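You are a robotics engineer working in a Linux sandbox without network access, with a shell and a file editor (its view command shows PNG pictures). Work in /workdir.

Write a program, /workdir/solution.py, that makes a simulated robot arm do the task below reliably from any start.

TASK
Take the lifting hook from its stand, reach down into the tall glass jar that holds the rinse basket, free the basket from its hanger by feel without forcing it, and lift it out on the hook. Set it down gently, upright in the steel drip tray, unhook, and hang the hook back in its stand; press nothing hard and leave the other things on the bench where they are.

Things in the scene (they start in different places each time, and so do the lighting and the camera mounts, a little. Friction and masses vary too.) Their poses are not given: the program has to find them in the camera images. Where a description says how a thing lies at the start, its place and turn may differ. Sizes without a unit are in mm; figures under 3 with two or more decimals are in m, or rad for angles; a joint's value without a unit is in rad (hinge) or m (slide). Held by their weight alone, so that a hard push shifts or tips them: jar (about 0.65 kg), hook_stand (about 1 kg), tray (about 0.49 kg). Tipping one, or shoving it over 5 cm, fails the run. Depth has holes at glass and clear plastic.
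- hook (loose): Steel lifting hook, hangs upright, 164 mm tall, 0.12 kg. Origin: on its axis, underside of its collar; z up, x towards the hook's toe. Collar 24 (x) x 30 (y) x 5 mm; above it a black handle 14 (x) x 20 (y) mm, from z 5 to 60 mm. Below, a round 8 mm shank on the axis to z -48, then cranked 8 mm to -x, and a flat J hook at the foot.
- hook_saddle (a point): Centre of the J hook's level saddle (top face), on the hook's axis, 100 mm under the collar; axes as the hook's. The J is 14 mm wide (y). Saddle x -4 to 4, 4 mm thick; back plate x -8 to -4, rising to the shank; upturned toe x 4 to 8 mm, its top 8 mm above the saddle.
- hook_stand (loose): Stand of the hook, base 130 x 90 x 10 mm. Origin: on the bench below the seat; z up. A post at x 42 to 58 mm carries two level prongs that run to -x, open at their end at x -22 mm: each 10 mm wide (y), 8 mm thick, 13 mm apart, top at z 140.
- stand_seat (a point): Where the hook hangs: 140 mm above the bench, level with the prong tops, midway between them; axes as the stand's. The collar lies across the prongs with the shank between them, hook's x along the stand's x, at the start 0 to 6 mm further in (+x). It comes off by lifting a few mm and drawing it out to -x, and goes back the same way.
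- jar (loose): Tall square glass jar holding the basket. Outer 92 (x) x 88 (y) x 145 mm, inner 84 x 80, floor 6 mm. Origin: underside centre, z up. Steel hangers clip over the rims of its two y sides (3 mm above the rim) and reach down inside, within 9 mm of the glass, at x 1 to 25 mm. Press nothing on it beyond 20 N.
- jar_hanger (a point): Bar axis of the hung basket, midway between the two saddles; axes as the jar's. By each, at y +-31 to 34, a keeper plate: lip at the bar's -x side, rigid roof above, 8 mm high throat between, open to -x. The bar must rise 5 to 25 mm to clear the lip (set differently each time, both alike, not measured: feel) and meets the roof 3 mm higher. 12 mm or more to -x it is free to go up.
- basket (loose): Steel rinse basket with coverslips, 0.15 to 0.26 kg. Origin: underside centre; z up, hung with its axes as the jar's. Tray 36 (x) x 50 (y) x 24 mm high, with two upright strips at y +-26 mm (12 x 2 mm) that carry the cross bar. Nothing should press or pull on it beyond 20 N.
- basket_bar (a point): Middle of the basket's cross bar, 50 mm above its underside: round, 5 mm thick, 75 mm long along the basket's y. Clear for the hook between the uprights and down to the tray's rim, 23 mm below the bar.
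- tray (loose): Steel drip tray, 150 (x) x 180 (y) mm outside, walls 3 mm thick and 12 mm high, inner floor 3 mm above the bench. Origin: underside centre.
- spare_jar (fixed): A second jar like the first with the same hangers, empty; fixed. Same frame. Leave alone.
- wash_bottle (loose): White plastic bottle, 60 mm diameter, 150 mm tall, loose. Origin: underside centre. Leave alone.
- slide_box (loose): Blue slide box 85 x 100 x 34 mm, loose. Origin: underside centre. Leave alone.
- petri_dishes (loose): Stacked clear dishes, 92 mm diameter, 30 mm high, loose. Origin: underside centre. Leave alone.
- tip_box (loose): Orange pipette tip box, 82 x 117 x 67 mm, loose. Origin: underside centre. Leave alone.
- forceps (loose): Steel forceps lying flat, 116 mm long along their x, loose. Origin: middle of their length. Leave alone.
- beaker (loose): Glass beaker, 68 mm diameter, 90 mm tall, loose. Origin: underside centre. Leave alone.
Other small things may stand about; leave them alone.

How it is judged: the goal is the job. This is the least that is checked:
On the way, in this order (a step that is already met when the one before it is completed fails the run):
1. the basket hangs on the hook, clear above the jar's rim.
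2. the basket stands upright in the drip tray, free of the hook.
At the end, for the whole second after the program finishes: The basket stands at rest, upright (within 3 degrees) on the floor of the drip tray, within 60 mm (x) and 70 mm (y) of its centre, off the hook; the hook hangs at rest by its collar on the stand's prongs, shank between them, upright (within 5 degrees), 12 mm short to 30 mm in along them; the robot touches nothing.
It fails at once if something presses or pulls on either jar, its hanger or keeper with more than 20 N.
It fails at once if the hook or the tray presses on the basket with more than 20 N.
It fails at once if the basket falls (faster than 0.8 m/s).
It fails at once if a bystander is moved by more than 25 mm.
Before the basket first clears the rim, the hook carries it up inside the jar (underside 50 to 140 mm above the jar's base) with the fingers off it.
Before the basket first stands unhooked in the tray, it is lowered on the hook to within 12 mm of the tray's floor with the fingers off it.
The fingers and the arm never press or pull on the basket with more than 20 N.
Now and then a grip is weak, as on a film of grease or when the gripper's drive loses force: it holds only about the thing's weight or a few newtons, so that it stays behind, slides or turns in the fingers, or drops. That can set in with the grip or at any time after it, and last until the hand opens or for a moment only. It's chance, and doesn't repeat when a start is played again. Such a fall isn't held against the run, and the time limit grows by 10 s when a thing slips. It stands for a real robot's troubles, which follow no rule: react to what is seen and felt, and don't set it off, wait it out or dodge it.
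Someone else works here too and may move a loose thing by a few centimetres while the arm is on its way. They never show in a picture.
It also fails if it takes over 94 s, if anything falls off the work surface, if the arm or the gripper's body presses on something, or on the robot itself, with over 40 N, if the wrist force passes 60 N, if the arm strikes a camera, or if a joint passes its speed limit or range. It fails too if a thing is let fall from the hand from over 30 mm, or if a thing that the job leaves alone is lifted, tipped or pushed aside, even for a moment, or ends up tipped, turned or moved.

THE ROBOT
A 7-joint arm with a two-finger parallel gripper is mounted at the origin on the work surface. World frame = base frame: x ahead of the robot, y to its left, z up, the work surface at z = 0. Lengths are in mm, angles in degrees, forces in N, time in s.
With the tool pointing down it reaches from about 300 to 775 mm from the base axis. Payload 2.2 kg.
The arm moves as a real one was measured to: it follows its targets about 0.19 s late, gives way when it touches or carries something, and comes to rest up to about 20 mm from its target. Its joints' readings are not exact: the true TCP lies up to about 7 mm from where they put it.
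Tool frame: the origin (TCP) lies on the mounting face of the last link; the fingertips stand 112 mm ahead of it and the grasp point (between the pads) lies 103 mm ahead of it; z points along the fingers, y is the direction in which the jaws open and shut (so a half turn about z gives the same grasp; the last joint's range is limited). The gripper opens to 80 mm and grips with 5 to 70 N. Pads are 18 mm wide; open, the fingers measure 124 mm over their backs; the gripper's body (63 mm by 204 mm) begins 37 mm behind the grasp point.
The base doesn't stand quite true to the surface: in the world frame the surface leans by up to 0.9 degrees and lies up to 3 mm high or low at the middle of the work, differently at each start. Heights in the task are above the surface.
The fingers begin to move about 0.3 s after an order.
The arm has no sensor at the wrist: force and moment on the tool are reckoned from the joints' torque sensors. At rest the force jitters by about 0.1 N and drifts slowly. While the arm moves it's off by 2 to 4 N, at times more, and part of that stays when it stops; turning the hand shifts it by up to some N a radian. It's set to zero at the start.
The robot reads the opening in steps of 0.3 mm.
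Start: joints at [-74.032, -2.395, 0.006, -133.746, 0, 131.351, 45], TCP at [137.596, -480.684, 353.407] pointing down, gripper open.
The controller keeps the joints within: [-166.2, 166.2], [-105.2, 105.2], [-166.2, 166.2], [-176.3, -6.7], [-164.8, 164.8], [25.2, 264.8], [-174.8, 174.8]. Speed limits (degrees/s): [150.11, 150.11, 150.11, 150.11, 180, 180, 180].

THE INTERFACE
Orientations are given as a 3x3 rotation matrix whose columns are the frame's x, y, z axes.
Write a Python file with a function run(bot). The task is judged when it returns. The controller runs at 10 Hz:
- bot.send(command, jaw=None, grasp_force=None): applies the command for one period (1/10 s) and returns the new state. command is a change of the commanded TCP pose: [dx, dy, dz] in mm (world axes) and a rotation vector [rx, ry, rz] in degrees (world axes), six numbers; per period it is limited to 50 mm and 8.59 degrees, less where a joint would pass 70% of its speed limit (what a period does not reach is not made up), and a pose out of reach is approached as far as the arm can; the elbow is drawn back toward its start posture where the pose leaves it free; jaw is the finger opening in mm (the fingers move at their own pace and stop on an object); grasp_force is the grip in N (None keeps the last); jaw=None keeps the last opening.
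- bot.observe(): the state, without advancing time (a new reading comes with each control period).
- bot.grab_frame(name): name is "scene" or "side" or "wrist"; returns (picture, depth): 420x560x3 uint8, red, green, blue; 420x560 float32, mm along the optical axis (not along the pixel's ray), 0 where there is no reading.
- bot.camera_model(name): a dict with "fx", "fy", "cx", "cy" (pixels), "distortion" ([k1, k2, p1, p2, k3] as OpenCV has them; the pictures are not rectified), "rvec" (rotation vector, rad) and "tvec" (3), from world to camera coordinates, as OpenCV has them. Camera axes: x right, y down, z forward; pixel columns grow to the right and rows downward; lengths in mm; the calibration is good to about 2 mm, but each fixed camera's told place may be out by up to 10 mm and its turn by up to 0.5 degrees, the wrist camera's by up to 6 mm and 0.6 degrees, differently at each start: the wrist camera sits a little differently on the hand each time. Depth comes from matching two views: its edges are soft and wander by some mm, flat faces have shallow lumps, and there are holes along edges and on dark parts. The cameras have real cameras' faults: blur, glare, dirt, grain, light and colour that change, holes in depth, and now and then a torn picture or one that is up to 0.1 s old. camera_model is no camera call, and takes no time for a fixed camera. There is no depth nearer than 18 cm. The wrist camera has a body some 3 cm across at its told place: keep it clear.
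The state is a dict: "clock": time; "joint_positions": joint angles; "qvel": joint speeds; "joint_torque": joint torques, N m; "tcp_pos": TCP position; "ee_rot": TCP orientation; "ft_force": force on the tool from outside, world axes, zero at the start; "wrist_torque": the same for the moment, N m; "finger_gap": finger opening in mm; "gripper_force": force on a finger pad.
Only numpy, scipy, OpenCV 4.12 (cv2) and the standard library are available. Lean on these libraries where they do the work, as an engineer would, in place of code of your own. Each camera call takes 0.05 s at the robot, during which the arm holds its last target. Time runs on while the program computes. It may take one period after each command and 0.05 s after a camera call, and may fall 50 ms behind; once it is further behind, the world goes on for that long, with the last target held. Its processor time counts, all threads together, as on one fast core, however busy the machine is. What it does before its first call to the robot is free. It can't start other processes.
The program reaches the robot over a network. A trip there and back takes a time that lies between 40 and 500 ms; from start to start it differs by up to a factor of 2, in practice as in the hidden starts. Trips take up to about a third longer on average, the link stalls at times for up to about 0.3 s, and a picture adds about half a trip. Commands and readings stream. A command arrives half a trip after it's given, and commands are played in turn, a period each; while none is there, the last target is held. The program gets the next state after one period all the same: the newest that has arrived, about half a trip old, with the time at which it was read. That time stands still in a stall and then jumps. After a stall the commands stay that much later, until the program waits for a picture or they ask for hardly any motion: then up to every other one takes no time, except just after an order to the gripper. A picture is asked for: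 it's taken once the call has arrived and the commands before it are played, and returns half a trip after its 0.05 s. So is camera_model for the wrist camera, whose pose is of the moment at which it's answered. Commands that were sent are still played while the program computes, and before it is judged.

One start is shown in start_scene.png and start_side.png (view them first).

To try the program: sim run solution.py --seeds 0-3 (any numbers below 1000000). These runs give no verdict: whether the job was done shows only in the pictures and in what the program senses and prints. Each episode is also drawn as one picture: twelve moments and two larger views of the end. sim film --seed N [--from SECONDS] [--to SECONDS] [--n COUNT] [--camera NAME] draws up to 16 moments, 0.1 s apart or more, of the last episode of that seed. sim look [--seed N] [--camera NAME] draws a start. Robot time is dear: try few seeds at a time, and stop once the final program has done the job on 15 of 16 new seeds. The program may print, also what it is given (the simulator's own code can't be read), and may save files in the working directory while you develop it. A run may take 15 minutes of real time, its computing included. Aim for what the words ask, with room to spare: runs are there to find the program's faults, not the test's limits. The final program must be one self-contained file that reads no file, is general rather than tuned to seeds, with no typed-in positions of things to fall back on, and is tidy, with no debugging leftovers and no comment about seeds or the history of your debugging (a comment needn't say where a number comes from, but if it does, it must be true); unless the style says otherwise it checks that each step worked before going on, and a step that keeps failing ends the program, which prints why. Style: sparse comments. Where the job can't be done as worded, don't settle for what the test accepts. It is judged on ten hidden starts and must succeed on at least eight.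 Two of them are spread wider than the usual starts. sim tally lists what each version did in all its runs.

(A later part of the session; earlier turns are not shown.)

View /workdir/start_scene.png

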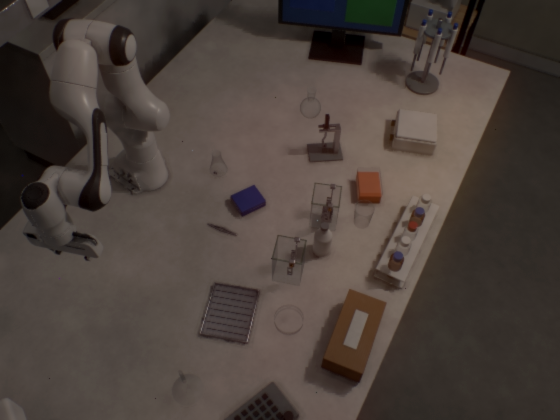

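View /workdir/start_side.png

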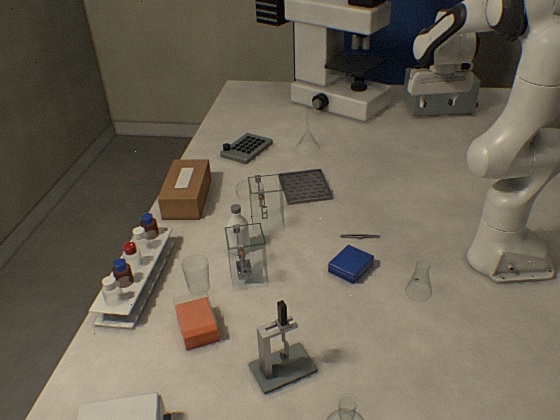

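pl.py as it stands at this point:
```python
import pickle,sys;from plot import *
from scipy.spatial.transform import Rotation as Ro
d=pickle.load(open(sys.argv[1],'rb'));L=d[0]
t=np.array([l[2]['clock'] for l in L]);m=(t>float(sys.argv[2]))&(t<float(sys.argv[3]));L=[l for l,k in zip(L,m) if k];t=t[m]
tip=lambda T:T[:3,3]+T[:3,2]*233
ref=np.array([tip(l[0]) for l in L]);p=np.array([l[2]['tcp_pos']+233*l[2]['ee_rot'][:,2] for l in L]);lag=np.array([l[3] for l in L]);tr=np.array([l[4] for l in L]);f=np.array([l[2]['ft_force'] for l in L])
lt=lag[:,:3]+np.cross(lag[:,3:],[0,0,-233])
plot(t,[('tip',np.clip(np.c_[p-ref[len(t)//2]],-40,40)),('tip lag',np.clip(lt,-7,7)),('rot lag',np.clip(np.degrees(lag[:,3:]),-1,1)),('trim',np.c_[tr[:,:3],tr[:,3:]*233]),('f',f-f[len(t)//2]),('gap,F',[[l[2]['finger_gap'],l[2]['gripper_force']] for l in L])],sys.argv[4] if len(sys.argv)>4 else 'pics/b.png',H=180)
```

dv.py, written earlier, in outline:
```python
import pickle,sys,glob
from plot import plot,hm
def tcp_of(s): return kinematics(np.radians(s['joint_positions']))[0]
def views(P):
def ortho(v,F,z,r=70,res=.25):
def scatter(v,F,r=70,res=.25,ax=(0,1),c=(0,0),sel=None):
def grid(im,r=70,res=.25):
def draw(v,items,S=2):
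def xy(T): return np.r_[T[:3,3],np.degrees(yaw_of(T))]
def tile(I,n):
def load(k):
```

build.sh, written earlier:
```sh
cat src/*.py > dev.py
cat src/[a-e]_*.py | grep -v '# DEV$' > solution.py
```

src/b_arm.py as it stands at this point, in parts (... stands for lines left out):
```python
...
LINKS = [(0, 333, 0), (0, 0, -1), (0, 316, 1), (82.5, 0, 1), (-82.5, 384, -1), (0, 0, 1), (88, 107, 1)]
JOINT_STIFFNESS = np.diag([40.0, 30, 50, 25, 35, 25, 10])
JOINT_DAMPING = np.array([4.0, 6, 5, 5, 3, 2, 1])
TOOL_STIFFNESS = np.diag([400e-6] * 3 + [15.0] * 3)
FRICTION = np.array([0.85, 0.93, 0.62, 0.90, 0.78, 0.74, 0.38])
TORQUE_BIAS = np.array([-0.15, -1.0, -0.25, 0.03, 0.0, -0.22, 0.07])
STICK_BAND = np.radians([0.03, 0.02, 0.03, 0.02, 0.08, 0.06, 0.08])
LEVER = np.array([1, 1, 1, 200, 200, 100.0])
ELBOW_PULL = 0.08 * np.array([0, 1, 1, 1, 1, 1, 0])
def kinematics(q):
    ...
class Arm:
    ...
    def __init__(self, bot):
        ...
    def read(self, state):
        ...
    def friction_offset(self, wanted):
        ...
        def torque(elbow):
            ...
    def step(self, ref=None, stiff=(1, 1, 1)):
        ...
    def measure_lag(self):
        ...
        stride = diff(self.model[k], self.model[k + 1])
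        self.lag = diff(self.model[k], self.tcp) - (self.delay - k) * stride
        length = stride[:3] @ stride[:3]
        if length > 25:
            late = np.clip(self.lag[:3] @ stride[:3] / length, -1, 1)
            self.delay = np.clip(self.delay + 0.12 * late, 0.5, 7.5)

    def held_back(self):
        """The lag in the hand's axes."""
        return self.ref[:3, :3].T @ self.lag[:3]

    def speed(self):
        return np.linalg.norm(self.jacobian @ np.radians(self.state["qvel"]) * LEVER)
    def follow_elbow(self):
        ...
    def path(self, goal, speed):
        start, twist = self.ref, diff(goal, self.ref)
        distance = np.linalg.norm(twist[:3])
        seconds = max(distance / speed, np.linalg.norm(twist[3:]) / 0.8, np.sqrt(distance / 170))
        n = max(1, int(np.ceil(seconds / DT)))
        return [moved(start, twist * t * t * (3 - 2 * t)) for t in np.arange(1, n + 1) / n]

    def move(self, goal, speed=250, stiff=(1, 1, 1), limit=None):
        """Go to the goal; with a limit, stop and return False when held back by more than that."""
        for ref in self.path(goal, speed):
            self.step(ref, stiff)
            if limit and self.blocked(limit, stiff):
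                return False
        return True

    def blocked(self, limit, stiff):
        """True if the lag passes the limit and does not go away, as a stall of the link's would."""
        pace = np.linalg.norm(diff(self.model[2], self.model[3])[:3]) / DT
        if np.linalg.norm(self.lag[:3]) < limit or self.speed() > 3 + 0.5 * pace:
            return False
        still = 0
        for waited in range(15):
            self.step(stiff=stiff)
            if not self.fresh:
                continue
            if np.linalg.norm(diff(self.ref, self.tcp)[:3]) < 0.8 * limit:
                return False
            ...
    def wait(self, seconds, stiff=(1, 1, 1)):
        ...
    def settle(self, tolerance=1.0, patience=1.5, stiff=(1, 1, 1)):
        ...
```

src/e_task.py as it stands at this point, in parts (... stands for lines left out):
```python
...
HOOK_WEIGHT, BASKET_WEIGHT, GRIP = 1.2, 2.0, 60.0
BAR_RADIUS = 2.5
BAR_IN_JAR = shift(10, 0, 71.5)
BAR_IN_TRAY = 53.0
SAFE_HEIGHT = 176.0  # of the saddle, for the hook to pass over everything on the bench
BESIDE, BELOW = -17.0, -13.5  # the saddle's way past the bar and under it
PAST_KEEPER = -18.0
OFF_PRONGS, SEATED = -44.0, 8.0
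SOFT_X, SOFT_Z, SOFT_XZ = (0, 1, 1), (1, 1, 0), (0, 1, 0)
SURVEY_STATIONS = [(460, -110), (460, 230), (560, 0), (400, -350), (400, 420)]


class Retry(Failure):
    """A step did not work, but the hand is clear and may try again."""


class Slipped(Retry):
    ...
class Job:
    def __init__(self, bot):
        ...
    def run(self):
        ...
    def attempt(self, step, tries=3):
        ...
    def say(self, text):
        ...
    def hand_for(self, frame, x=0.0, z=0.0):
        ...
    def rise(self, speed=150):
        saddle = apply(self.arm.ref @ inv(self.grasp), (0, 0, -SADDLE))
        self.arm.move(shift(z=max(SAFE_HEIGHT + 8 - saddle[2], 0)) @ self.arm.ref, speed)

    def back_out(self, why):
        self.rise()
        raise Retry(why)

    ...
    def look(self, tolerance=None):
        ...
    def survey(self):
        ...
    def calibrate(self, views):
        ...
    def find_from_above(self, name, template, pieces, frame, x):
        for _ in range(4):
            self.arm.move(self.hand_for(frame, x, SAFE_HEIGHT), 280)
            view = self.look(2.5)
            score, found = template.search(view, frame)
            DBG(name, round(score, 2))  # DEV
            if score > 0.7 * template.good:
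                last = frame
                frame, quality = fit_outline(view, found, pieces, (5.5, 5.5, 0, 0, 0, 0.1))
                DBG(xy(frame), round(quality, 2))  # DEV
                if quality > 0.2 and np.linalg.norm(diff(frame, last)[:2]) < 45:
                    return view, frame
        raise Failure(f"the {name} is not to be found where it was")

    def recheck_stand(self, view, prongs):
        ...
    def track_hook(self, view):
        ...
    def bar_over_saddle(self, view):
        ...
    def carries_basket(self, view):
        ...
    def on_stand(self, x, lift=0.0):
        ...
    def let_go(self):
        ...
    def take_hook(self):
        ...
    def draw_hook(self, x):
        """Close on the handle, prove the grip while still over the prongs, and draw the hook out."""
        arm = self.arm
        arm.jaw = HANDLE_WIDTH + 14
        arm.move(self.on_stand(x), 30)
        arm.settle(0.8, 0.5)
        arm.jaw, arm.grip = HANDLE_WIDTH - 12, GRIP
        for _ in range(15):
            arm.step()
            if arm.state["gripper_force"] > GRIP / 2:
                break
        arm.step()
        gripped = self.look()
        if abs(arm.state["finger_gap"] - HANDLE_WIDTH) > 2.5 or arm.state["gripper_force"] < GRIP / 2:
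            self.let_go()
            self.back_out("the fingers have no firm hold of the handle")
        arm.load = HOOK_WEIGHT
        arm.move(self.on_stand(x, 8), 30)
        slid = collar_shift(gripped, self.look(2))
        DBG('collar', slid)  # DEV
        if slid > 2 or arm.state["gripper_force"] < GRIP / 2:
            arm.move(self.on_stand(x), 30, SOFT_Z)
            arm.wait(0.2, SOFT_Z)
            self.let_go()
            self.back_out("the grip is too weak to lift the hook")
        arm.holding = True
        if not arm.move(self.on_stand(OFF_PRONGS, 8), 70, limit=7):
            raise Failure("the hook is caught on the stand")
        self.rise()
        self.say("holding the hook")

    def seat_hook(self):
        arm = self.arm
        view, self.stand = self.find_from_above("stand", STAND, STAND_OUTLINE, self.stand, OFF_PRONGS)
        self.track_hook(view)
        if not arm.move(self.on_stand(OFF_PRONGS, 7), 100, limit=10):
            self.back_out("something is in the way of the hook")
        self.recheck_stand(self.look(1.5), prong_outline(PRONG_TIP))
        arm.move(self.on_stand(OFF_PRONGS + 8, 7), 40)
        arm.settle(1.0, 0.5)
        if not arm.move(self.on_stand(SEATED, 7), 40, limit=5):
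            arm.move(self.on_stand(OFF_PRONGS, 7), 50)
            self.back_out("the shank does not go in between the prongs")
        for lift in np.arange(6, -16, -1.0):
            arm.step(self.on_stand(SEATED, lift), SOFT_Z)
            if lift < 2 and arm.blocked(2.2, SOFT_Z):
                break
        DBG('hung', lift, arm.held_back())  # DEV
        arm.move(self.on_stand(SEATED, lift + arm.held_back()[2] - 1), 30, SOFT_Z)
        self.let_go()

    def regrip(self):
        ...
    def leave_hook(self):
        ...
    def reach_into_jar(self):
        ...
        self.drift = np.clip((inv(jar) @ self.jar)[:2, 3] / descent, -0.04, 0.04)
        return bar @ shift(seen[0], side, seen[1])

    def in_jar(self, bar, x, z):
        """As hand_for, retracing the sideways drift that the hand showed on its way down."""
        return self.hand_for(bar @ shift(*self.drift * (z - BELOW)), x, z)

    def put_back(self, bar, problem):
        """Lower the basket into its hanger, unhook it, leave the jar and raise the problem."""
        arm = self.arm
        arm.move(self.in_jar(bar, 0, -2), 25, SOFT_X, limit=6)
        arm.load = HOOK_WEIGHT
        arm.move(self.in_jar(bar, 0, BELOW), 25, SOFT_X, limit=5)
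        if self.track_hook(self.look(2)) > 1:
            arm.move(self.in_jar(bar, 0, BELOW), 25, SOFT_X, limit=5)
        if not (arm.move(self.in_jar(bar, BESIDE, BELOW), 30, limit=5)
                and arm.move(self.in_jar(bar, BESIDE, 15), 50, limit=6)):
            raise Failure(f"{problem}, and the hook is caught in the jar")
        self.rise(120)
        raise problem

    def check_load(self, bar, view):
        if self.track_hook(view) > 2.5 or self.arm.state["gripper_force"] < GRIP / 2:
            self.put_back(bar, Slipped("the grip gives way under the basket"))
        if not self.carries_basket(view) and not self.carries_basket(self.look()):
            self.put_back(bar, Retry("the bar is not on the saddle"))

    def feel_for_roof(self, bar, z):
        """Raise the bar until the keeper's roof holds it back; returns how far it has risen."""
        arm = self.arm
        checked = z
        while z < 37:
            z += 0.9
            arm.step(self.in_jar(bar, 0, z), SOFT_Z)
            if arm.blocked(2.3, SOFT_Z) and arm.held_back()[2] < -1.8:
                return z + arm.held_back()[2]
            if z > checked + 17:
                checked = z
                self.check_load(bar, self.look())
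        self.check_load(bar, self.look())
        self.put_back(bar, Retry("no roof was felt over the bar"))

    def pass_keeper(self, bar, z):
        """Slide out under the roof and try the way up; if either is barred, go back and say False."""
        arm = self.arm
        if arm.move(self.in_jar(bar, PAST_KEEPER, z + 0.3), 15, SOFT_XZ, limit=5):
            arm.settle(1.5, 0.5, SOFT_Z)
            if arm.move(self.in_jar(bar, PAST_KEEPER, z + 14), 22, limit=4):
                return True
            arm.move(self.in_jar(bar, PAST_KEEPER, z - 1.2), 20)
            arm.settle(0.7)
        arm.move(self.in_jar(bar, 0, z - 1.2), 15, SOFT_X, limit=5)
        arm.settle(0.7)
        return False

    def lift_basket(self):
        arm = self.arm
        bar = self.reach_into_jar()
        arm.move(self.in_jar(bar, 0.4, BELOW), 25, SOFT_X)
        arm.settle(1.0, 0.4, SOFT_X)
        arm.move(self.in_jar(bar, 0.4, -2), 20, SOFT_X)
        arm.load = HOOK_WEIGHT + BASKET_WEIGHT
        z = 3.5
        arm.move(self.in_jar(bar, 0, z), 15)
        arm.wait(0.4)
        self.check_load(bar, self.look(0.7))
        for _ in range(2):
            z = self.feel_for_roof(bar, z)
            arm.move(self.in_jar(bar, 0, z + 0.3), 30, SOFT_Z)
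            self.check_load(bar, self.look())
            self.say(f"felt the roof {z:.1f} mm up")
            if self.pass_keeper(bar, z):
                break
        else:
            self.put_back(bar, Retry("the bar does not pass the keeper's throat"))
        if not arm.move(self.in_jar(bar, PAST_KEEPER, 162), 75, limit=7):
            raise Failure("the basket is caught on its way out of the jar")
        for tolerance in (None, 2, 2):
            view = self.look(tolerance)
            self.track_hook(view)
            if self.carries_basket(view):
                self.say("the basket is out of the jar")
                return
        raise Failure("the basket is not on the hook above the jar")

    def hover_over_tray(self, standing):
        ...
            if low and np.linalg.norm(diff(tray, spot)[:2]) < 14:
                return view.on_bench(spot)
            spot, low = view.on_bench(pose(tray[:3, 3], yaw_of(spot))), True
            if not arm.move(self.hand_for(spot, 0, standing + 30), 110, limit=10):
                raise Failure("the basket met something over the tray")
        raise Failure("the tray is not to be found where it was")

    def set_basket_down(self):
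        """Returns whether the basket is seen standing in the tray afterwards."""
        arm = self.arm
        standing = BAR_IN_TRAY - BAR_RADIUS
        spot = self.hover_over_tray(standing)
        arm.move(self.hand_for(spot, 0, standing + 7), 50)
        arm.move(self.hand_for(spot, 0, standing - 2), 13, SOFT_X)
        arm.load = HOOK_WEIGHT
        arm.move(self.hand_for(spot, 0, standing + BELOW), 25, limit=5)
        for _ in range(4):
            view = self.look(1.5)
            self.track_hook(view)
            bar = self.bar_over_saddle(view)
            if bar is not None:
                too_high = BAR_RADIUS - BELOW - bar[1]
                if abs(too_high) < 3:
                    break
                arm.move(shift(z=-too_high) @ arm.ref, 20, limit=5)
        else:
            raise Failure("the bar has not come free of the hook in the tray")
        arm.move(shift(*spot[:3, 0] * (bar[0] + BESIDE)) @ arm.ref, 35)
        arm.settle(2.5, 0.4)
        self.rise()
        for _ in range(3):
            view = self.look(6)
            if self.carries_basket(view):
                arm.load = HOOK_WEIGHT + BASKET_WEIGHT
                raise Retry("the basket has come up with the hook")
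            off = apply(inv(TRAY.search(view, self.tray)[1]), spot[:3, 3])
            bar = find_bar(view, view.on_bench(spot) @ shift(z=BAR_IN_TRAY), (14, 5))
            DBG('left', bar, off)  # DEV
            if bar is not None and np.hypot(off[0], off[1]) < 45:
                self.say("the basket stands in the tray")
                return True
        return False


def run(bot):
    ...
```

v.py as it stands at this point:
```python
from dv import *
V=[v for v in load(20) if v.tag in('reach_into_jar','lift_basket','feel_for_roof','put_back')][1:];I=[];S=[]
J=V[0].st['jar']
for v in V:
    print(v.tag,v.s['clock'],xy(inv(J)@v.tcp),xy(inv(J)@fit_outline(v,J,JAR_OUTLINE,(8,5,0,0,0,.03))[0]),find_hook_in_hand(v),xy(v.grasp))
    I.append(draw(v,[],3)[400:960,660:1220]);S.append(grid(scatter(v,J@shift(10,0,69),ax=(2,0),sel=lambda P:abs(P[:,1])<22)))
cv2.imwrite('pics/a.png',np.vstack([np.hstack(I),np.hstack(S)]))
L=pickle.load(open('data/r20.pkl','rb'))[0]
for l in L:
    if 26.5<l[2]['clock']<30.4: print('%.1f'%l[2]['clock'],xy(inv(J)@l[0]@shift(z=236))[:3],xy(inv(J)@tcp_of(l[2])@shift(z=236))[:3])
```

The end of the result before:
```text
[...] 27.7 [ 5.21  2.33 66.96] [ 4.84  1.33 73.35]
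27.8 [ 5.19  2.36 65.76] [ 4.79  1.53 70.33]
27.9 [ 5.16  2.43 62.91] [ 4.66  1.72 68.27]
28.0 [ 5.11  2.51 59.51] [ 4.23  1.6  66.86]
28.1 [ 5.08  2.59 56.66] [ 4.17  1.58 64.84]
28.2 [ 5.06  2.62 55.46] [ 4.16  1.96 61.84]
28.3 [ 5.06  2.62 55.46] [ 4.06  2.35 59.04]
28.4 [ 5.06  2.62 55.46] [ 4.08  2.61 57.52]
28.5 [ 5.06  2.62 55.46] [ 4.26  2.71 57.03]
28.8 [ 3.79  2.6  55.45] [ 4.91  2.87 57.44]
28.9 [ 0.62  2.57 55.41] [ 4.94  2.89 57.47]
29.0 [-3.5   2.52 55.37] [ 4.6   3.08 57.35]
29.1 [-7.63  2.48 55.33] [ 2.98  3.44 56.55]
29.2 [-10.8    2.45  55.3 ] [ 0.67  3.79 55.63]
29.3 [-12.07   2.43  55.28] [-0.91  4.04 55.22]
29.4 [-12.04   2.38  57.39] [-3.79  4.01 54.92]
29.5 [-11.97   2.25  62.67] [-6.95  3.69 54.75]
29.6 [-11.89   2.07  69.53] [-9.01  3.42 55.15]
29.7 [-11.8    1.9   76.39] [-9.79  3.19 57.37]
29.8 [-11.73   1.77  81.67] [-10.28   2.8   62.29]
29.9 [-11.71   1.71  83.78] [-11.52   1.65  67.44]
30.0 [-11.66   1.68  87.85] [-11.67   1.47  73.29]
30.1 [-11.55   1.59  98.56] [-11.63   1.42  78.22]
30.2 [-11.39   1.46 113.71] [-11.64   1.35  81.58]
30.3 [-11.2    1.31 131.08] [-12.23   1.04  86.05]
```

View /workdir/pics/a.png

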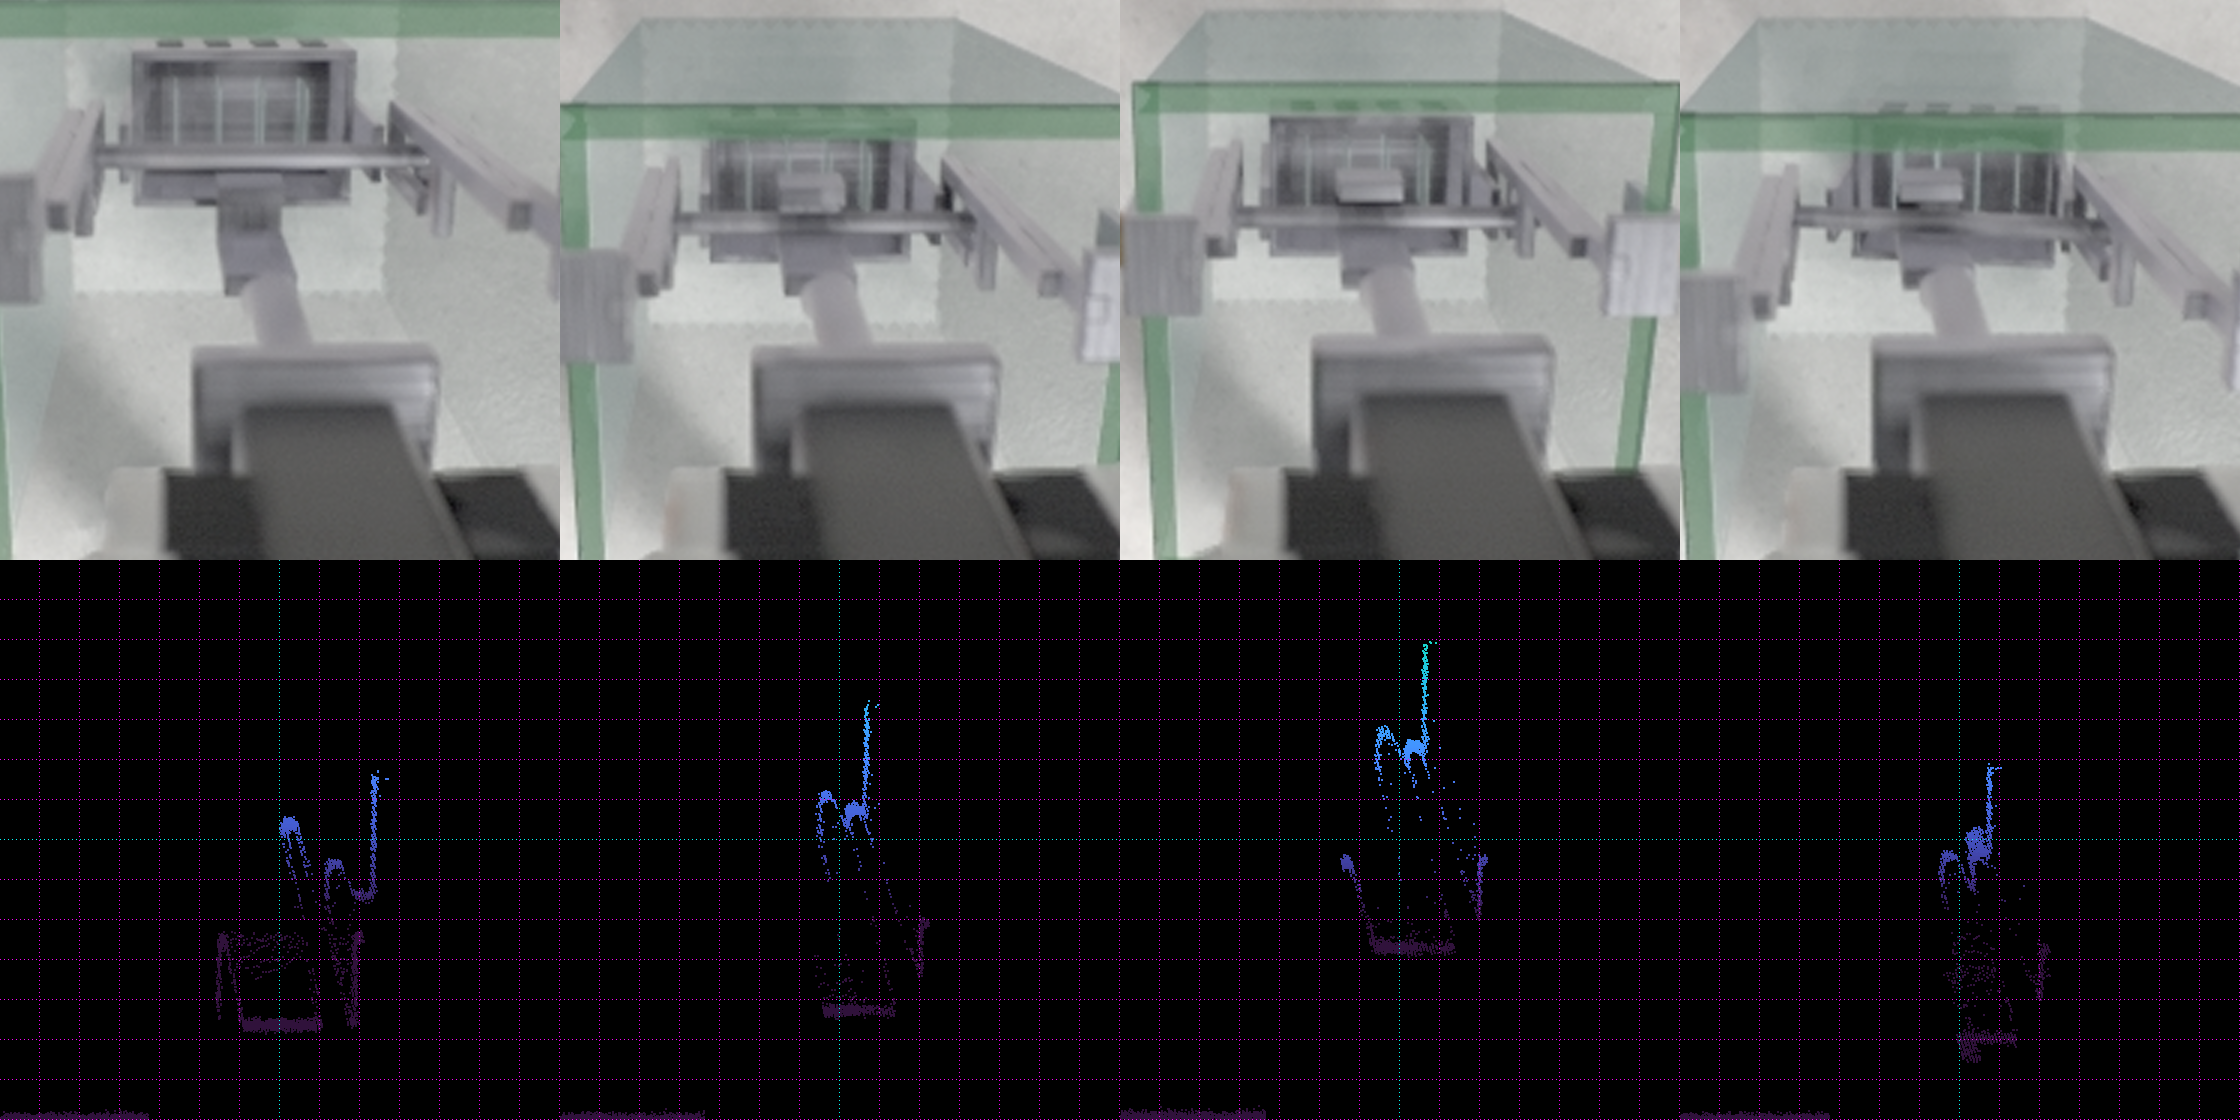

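```bash
cd /workdir; python3 - <<'E'
s=open('src/b_arm.py').read()
a=s.index("    def move(");b=s.index("        still = 0")
s=s[:a]+'''    def move(self, goal, speed=250, stiff=(1, 1, 1), limit=None):
        """Go to the goal; with a limit, stop and return False when held back by more than that."""
        force = self.state["ft_force"]
        for ref in self.path(goal, speed):
            self.step(ref, stiff)
            if limit and self.blocked(limit, stiff, np.linalg.norm(self.state["ft_force"] - force) > 4.5):
                return False
        return True

    def blocked(self, limit, stiff, pushed=False):
        """True if the lag passes the limit and stays; lag from a stall of the link goes away."""
        pace = np.linalg.norm(diff(self.model[2], self.model[3])[:3]) / DT
        if np.linalg.norm(self.lag[:3]) < limit or not (pushed or self.speed() < 3 + 0.5 * pace):
            return False
'''+s[b:]
open('src/b_arm.py','w').write(s)
s=open('src/e_task.py').read()
s=s.replace('''        self.arm.move(shift(z=max(SAFE_HEIGHT + 8 - saddle[2], 0)) @ self.arm.ref, speed)
''','''        if not self.arm.move(shift(z=max(SAFE_HEIGHT + 8 - saddle[2], 0)) @ self.arm.ref, speed, limit=10):
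            raise Failure("something holds the hand back from rising")
''')
a=s.index("    def put_back");b=s.index("    def check_load")
s=s[:a]+'''    def unhook(self):
        """With the basket set down, see that the toe is under the bar and draw it out."""
        arm = self.arm
        for _ in range(4):
            view = self.look(1.5)
            self.track_hook(view)
            bar = self.bar_over_saddle(view)
            if bar is not None:
                too_high = BAR_RADIUS - BELOW - bar[1]
                if abs(too_high) < 2.5:
                    break
                arm.move(shift(z=-too_high) @ arm.ref, 20, limit=5)
        else:
            raise Failure("the bar does not come free of the hook")
        arm.move(arm.ref @ inv(self.grasp) @ shift(bar[0] + BESIDE) @ self.grasp, 30)
        arm.settle(2.5, 0.8)

    def put_back(self, bar, problem):
        """Lower the bar along the hanger's back, unhook, leave the jar and raise the problem."""
        arm = self.arm
        arm.move(self.in_jar(bar, 2.5, 0) @ shift(z=apply(inv(arm.ref), self.in_jar(bar, 0, 0)[:3, 3])[2] * -1), 15, SOFT_XZ)
        arm.wait(0.3, SOFT_XZ)
        arm.move(self.in_jar(bar, 2.5, -2), 25, SOFT_X, limit=6)
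        arm.load = HOOK_WEIGHT
        arm.move(self.in_jar(bar, 0, BELOW), 25, SOFT_X, limit=5)
        self.unhook()
        self.rise(100)
        raise problem

'''+s[b:]
s=s.replace("        arm.move(self.in_jar(bar, 2.5, 0) @ shift(z=apply(inv(arm.ref), self.in_jar(bar, 0, 0)[:3, 3])[2] * -1), 15, SOFT_XZ)\n","        height = apply(inv(bar) @ arm.ref @ inv(self.grasp), (0, 0, -SADDLE))[2]\n        arm.move(self.in_jar(bar, 2.5, height), 15, SOFT_XZ)\n")
a=s.index("    def pass_keeper");b=s.index("    def lift_basket")
s=s[:a]+'''    def jar_dragged(self, bar):
        """How far the jar has come along with the bar, if it has."""
        view = self.look()
        jar = bar @ shift(z=BAR_RADIUS) @ inv(BAR_IN_JAR)
        _, in_place = fit_outline(view, jar, JAR_OUTLINE, (3.5, 4, 0, 0, 0, 0.02))
        seen, dragged = fit_outline(view, jar @ shift(-13), JAR_OUTLINE, (6, 4, 0, 0, 0, 0.06))
        DBG('dragged', round(in_place, 2), round(dragged, 2), xy(inv(jar) @ seen))  # DEV
        return (inv(jar) @ seen)[0, 3] if dragged > 1.1 * in_place else 0.0

    def free_bar(self, bar, z):
        """Up to the roof, out through the throat and up past the keeper; returns the bar's frame."""
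        arm = self.arm
        for _ in range(2):
            z = self.feel_for_roof(bar, z)
            arm.move(self.in_jar(bar, 0, z + 0.3), 30, SOFT_Z)
            self.check_load(bar, self.look())
            self.say(f"felt the roof {z:.1f} mm up")
            slid = arm.move(self.in_jar(bar, PAST_KEEPER, z + 0.3), 15, SOFT_XZ, limit=5)
            arm.settle(1.5, 0.5, SOFT_Z)
            dragged = self.jar_dragged(bar)
            if slid and not dragged:
                if arm.move(self.in_jar(bar, PAST_KEEPER, z + 14), 22, limit=4):
                    return bar
                arm.move(self.in_jar(bar, PAST_KEEPER, z - 1.2), 20)
                arm.settle(0.7)
            self.say("the bar is still in the keeper")
            bar, self.jar = bar @ shift(dragged), self.jar @ shift(dragged)
            arm.move(self.in_jar(bar, 0, z - 1.2), 15, SOFT_X, limit=5)
            arm.settle(0.7)
        self.put_back(bar, Retry("the bar does not pass the keeper's throat"))

'''+s[b:]
a=s.index("        for _ in range(2):\n            z = self.feel_for_roof(bar, z)\n            arm.move(self.in_jar(bar, 0, z + 0.3), 30, SOFT_Z)\n            self.check_load(bar, self.look())\n            self.say(f\"felt the roof {z:.1f} mm up\")\n            if self.pass_keeper");b=s.index("        if not arm.move(self.in_jar(bar, PAST_KEEPER, 162)")
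s=s[:a]+"        bar = self.free_bar(bar, z)\n"+s[b:]
a=s.index("        for _ in range(4):\n            view = self.look(1.5)",s.index("def set_basket_down"));b=s.index("        self.rise()\n        for _ in range(3):\n            view = self.look(6)")
s=s[:a]+"        self.unhook()\n"+s[b:]
open('src/e_task.py','w').write(s)
E
sed -n '/^_feel/,$p' fault.py > f1.txt; sed -n '/^_feel/,$p' fault2.py > f2.txt; sh build.sh; cat dev.py f1.txt > fault.py; cat dev.py f2.txt > fault2.py
sim run fault.py --seeds 4 & sim run fault2.py --seeds 7; wait; grep dragged data/r2[12].txt
```

```text
seed 4: ran (40.06 s, 0.79 s of it while the program computed)
  peaks (forces smoothed over 0.04 s; joint_speed as a share of its limit): {'wrist_N': 9.57, 'joint_speed': 0.31}
  printed:
     14.3 s  holding the hook
    slid 0.8042775326661319
    Stopped: the bar does not come free of the hook.
    saved 21
seed 4 drawn, picture: /workdir/pics/film_33_4.png
1 run
seed 7: ran (79.98 s, 1.72 s of it while the program computed)
  peaks (forces smoothed over 0.04 s; joint_speed as a share of its limit): {'wrist_N': 5.92, 'joint_speed': 0.24}
  printed:
     14.3 s  holding the hook
     24.9 s  felt the roof 6.5 mm up
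     26.5 s  the bar is still in the keeper
     30.0 s  felt the roof 10.7 mm up
     31.9 s  the bar is still in the keeper
     38.7 s  the bar does not pass the keeper's throat
     51.6 s  felt the roof 20.5 mm up
     56.0 s  the basket is out of the jar
     66.0 s  the basket stands in the tray
     78.5 s  the hook hangs on its stand, 8 mm in
     78.5 s  done
    saved 22
seed 7 drawn, picture: /workdir/pics/film_34_7.png
1 run
data/r22.txt:   26.4 dragged 0.18 0.28 [-12.   -1.    0.   -0.3]
data/r22.txt:   31.8 dragged 0.18 0.29 [-11.   -0.8   0.   -0. ]
data/r22.txt:   53.1 dragged 0.31 0.17 [-19.2  -0.    0.    0.5]
```

```bash
cd /workdir; tail -16 data/r21.txt; sed -n 14,32p data/r22.txt; python3 pl.py data/r22.pkl 22 39; cat > v.py <<'E'
from dv import *
V=[v for v in load(21) if v.tag in('lift_basket','feel','feel_for_roof','unhook')][:4];I=[];S=[]
J=V[0].st['jar']
for v in V:
    print(v.tag,v.s['clock'],xy(inv(J)@v.tcp),xy(inv(J)@fit_outline(v,J,JAR_OUTLINE,(8,5,0,0,0,.03))[0]))
    I.append(draw(v,[],3)[400:960,660:1220]);S.append(grid(scatter(v,J@shift(10,0,69),ax=(2,1),sel=lambda P:abs(P[:,0]+2)<8)))
cv2.imwrite('pics/a.png',np.vstack([np.hstack(I),np.hstack(S)]))
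E
python3 v.py
```

View /workdir/pics/a.png

View /workdir/pics/b.png

```text
   19.3 bar [-0.3  0.4]
   20.9 hook [ 0.7 -1.9  0.2] ((0.55456764), (249), ([-6.2,  7.2]))
   20.9 bar [-0.9  0. ]
   24.4 hook [ 0.3 -1.8  0.2] ((0.4750563), (229), ([-5.8,  7.2]))
   24.4 bar on hook [-1.1  2.7]
   26.8 hook [ 1.7 -2.3  0.4] ((0.4766461), (214), ([-5.5,  7.4]))
   26.8 bar on hook [-1.4  2.5]
   27.8 hook [ 2.4 -2.7  0.3] ((0.48689973), (229), ([-5.7,  7.3]))
   31.2 hook [ 2.4 -2.3  0.1] ((0.4680571), (221), ([-5.7,  7.1]))
   31.2 bar on hook [-1.4  2.4]
   33.5 hook [ 2.4 -2.6  0.4] ((0.4741395), (229), ([-5.6,  7.4]))
   33.5 bar on hook [-1.6  2.8]
   36.2 hook [ 2.8 -2.3  0.1] ((0.46353775), (224), ([-5.9,  7.1]))
   36.2 bar on hook [-0.4  3.3]
   38.3 hook [ 2.4 -2.3  0.7] ((0.44820082), (266), ([-5.7,  7.7]))
   38.3 bar on hook [-0.6 13. ]
   20.7 hook [ 0.3 -1.8 -0.3] ((0.577109), (262), ([-6.3,  6.7]))
   20.7 bar [-0.1  0.2]
   24.3 hook [-0.2 -1.9 -0.2] ((0.48515278), (211), ([-6.3,  6.8]))
   24.3 bar on hook [-1.3  2.3]
   24.8 hook [ 0.2 -1.9 -0.3] ((0.51334935), (256), ([-6.2,  6.7]))
   24.8 bar on hook [-1.4  2.8]
   26.4 dragged 0.18 0.28 [-12.   -1.    0.   -0.3]
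   29.8 hook [-0.1 -1.4 -0.1] ((0.5229583), (272), ([-6.3,  6.9]))
   29.8 bar on hook [1.4 2.5]
   31.8 dragged 0.18 0.29 [-11.   -0.8   0.   -0. ]
   35.3 hook [-0.1 -2.2 -0.2] ((0.4978387), (281), ([-6.3,  6.8]))
   35.3 bar on hook [ 0.  11.9]
   36.2 hook [-0.1 -2.1 -0.3] ((0.4557452), (292), ([-6.5,  6.7]))
   36.2 bar on hook [ 0.8 15.6]
   39.8 jar 0.86
   39.8 [668.4 -64.7   5.6 -11.8] 0.53
   39.8 hook [ 0.2 -1.8 -0.3] ((0.5766171), (253), ([-6.2,  6.7]))
   42.5 hook [ 0.3 -1.8 -0.2] ((0.57458824), (260), ([-6. ,  6.8]))
   42.5 recheck [-0.5  2.5 -0.   0. ] 0.28 0.23
lift_basket 24.5167 [  6.31   1.6  305.74  -0.04] [-0.62  1.46  0.    0.06]
feel_for_roof 27.0 [  6.13   1.37 323.36   0.01] [-0.48  1.43 -0.    0.07]
feel 27.975 [  6.31   0.68 323.63  -0.06] [-0.64  0.57  0.    0.02]
unhook 31.35 [  9.12   0.84 326.22  -0.06] [-0.93  1.73  0.    0.32]
```

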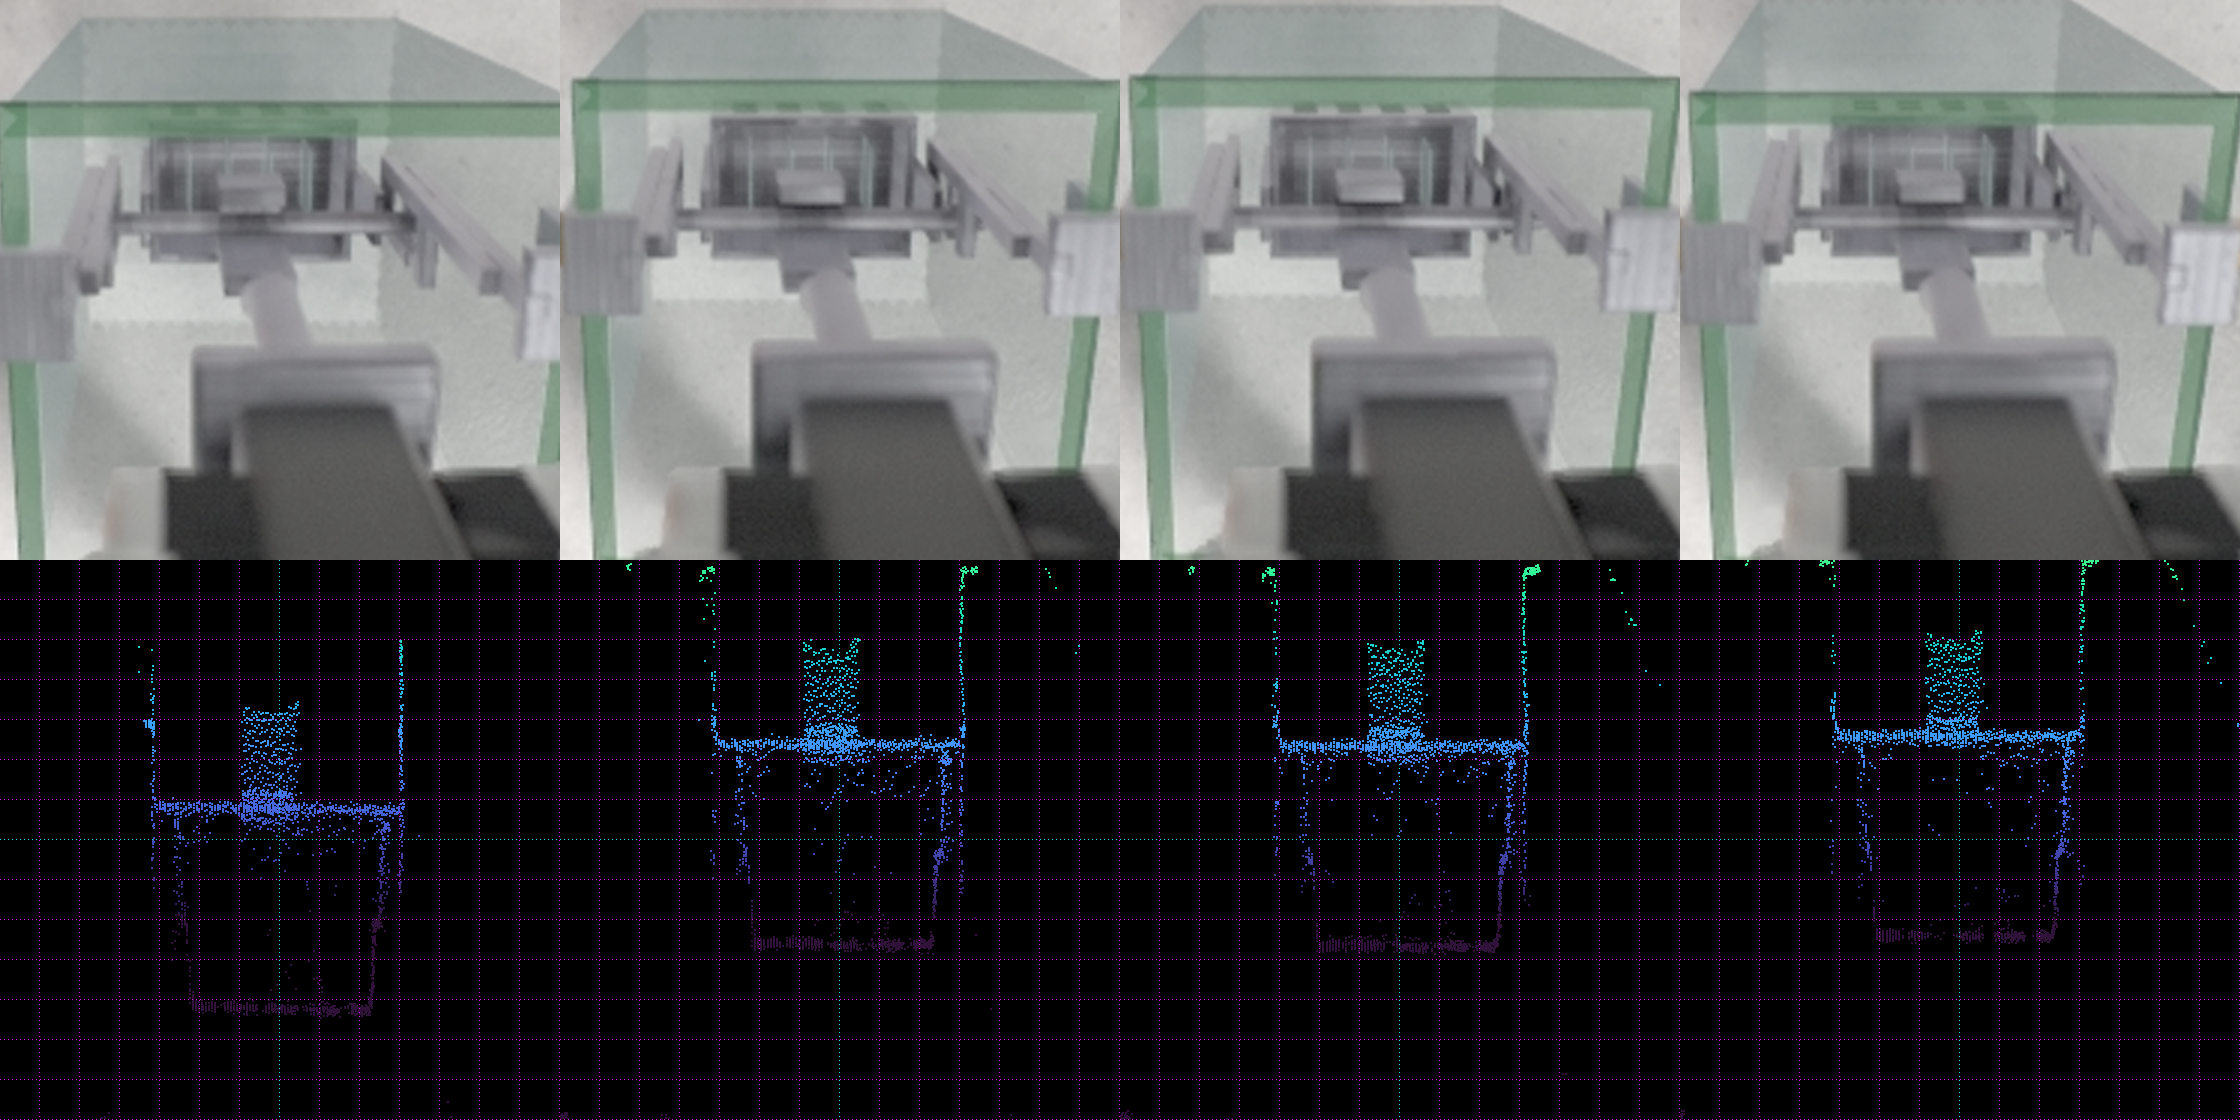

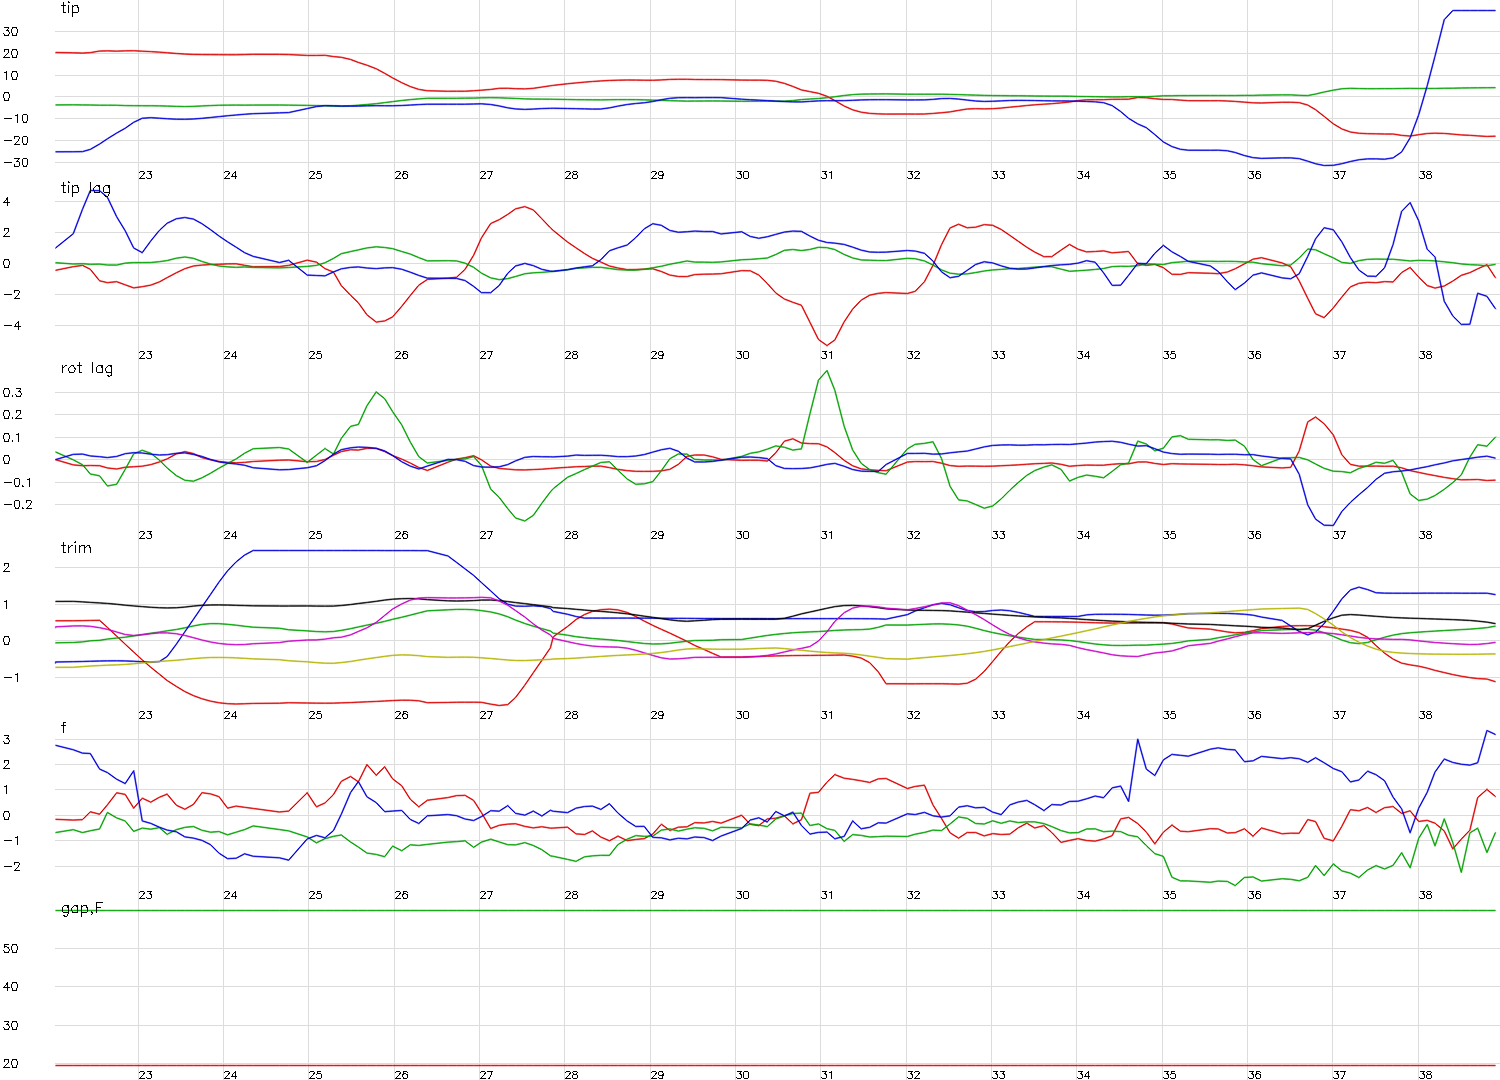

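```bash
cd /workdir; python3 - <<'E'
s=open('src/b_arm.py').read()
a=s.index("    def move(");b=s.index("    def wait(")
s=s[:a]+'''    def move(self, goal, speed=250, stiff=(1, 1, 1), limit=None):
        """Go to the goal; with a limit, stop and return False when held back by more than that."""
        way = diff(goal, self.ref)[:3]
        way /= np.linalg.norm(way) + 1e-9
        force = self.state["ft_force"]
        for ref in self.path(goal, speed):
            self.step(ref, stiff)
            if limit and self.blocked(way, limit, stiff, (force - self.state["ft_force"]) @ way > 4):
                return False
        return True

    def behind(self, way):
        return diff(self.ref, self.tcp)[:3] @ way

    def blocked(self, way, limit, stiff, pushed=False):
        """True if the lag along `way` passes the limit and stays; lag from a stalled link goes away."""
        pace = np.linalg.norm(diff(self.model[2], self.model[3])[:3]) / DT
        if self.lag[:3] @ way < limit or not (pushed or self.speed() < 3 + 0.5 * pace):
            return False
        still = 0
        for waited in range(15):
            self.step(stiff=stiff)
            if not self.fresh:
                continue
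            if self.behind(way) < 0.8 * limit:
                return False
            still = still + 1 if self.speed() < 3 else 0
            if waited > self.delay + 2 and still > 2:
                break
        return True

'''+s[b:]
a=s.index("    def held_back");b=s.index("    def speed")
s=s[:a]+s[b:]
open('src/b_arm.py','w').write(s)
s=open('src/e_task.py').read()
s=s.replace("arm.blocked(2.2, SOFT_Z)","arm.blocked(-UP, 2.2, SOFT_Z)").replace("lift, arm.held_back())","lift, arm.behind(-UP))").replace("lift + arm.held_back()[2] - 1","lift + arm.behind(-UP) - 1")
s=s.replace("SURVEY_STATIONS =","UP = np.array([0, 0, 1.0])\nSURVEY_STATIONS =")
s=s.replace('''        checked = z
        while z < 37:''','''        checked, limit = z, 2.3
        while z < 37:''')
s=s.replace('''            if arm.blocked(2.3, SOFT_Z) and arm.held_back()[2] < -1.8:
                return z + arm.held_back()[2]
''','''            if arm.blocked(UP, limit, SOFT_Z):
                behind = arm.behind(UP)
                DBG('stall', z, behind)  # DEV
                if behind > limit + 1.5:
                    return z - behind
                z += 2
                arm.step(self.in_jar(bar, 0, z), SOFT_Z)
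                arm.wait(0.8, SOFT_Z)
                if arm.behind(UP) > behind + 1.3:
                    return z - arm.behind(UP)
                limit = behind + 1.5
''')
s=s.replace("apply(inv(bar) @ arm.ref @ inv(self.grasp), (0, 0, -SADDLE))[2]\n","apply(inv(bar) @ arm.tcp @ inv(self.grasp), (0, 0, -SADDLE))[2] - 1\n")
s=s.replace("in_jar(bar, 2.5, height)","in_jar(bar, 2, height)").replace("in_jar(bar, 2.5, -2)","in_jar(bar, 2, -2)")
open('src/e_task.py','w').write(s)
E
sh build.sh; cat dev.py f1.txt > fault.py; cat dev.py f2.txt > fault2.py
sim run fault.py --seeds 4 & sim run fault2.py --seeds 7 & sim run dev.py --seeds 15-16 ; wait; grep -e dragged -e stall data/r2[3-6].txt
```

```text
seed 15: ran (59.58 s, 1.48 s of it while the program computed)
  peaks (forces smoothed over 0.04 s; joint_speed as a share of its limit): {'wrist_N': 6.36, 'joint_speed': 0.27}
  printed:
     16.0 s  holding the hook
     30.2 s  felt the roof 27.7 mm up
     34.6 s  the basket is out of the jar
     45.0 s  the basket stands in the tray
     58.1 s  the hook hangs on its stand, 8 mm in
     58.1 s  done
    saved 23
seed 7: ran (61.72 s, 1.45 s of it while the program computed)
  peaks (forces smoothed over 0.04 s; joint_speed as a share of its limit): {'wrist_N': 5.94, 'joint_speed': 0.24}
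  printed:
     14.2 s  holding the hook
     24.7 s  felt the roof 6.5 mm up
     26.3 s  the bar is still in the keeper
     32.2 s  felt the roof 18.0 mm up
     36.6 s  the basket is out of the jar
     46.4 s  the basket stands in the tray
     60.3 s  the hook hangs on its stand, 8 mm in
     60.3 s  done
    saved 24
seed 16: ran (60.81 s, 1.42 s of it while the program computed)
  peaks (forces smoothed over 0.04 s; joint_speed as a share of its limit): {'wrist_N': 5.92, 'joint_speed': 0.29}; upsets: ['tray was moved 20 mm at 38.3 s']
  printed:
     15.7 s  holding the hook
     30.5 s  felt the roof 24.7 mm up
     34.8 s  the basket is out of the jar
     46.0 s  the basket stands in the tray
     59.3 s  the hook hangs on its stand, 8 mm in
     59.3 s  done
    saved 25
seed 7 drawn, picture: /workdir/pics/film_38_7.png
1 run
seed 15 drawn, picture: /workdir/pics/film_37_15.png
seed 16 drawn, picture: /workdir/pics/film_37_16.png
2 run
seed 4: ran (94.42 s, 2.01 s of it while the program computed)
  peaks (forces smoothed over 0.04 s; joint_speed as a share of its limit): {'wrist_N': 6.74, 'joint_speed': 0.31}
  printed:
     14.4 s  holding the hook
     33.0 s  the grip gives way under the basket; taking a new grip
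     48.4 s  holding the hook
     62.9 s  felt the roof 21.7 mm up
     67.2 s  the basket is out of the jar
     79.6 s  the basket stands in the tray
     92.9 s  the hook hangs on its stand, 8 mm in
     92.9 s  done
    saved 26
seed 4 drawn, picture: /workdir/pics/film_35_4.png
1 run
data/r23.txt:   29.8 stall 33.19999999999998 5.472103437047053
data/r23.txt:   31.7 dragged 0.34 0.16 [-20.1  -2.1  -0.    0. ]
data/r24.txt:   26.2 dragged 0.17 0.27 [-11.8  -0.7   0.   -0.2]
data/r24.txt:   29.4 stall 12.800000000000002 2.1551617498745372
data/r24.txt:   31.8 stall 23.79999999999999 5.827132026822653
data/r24.txt:   33.9 dragged 0.31 0.22 [-20.2  -0.9  -0.   -0.4]
data/r25.txt:   30.1 stall 29.599999999999984 4.9406118480920895
data/r25.txt:   32.1 dragged 0.37 0.22 [-17.9  -2.    0.   -0.4]
data/r26.txt:   62.5 stall 26.899999999999988 5.227040527404142
data/r26.txt:   64.5 dragged 0.29 0.19 [-20.8  -0.   -0.    1.2]
```

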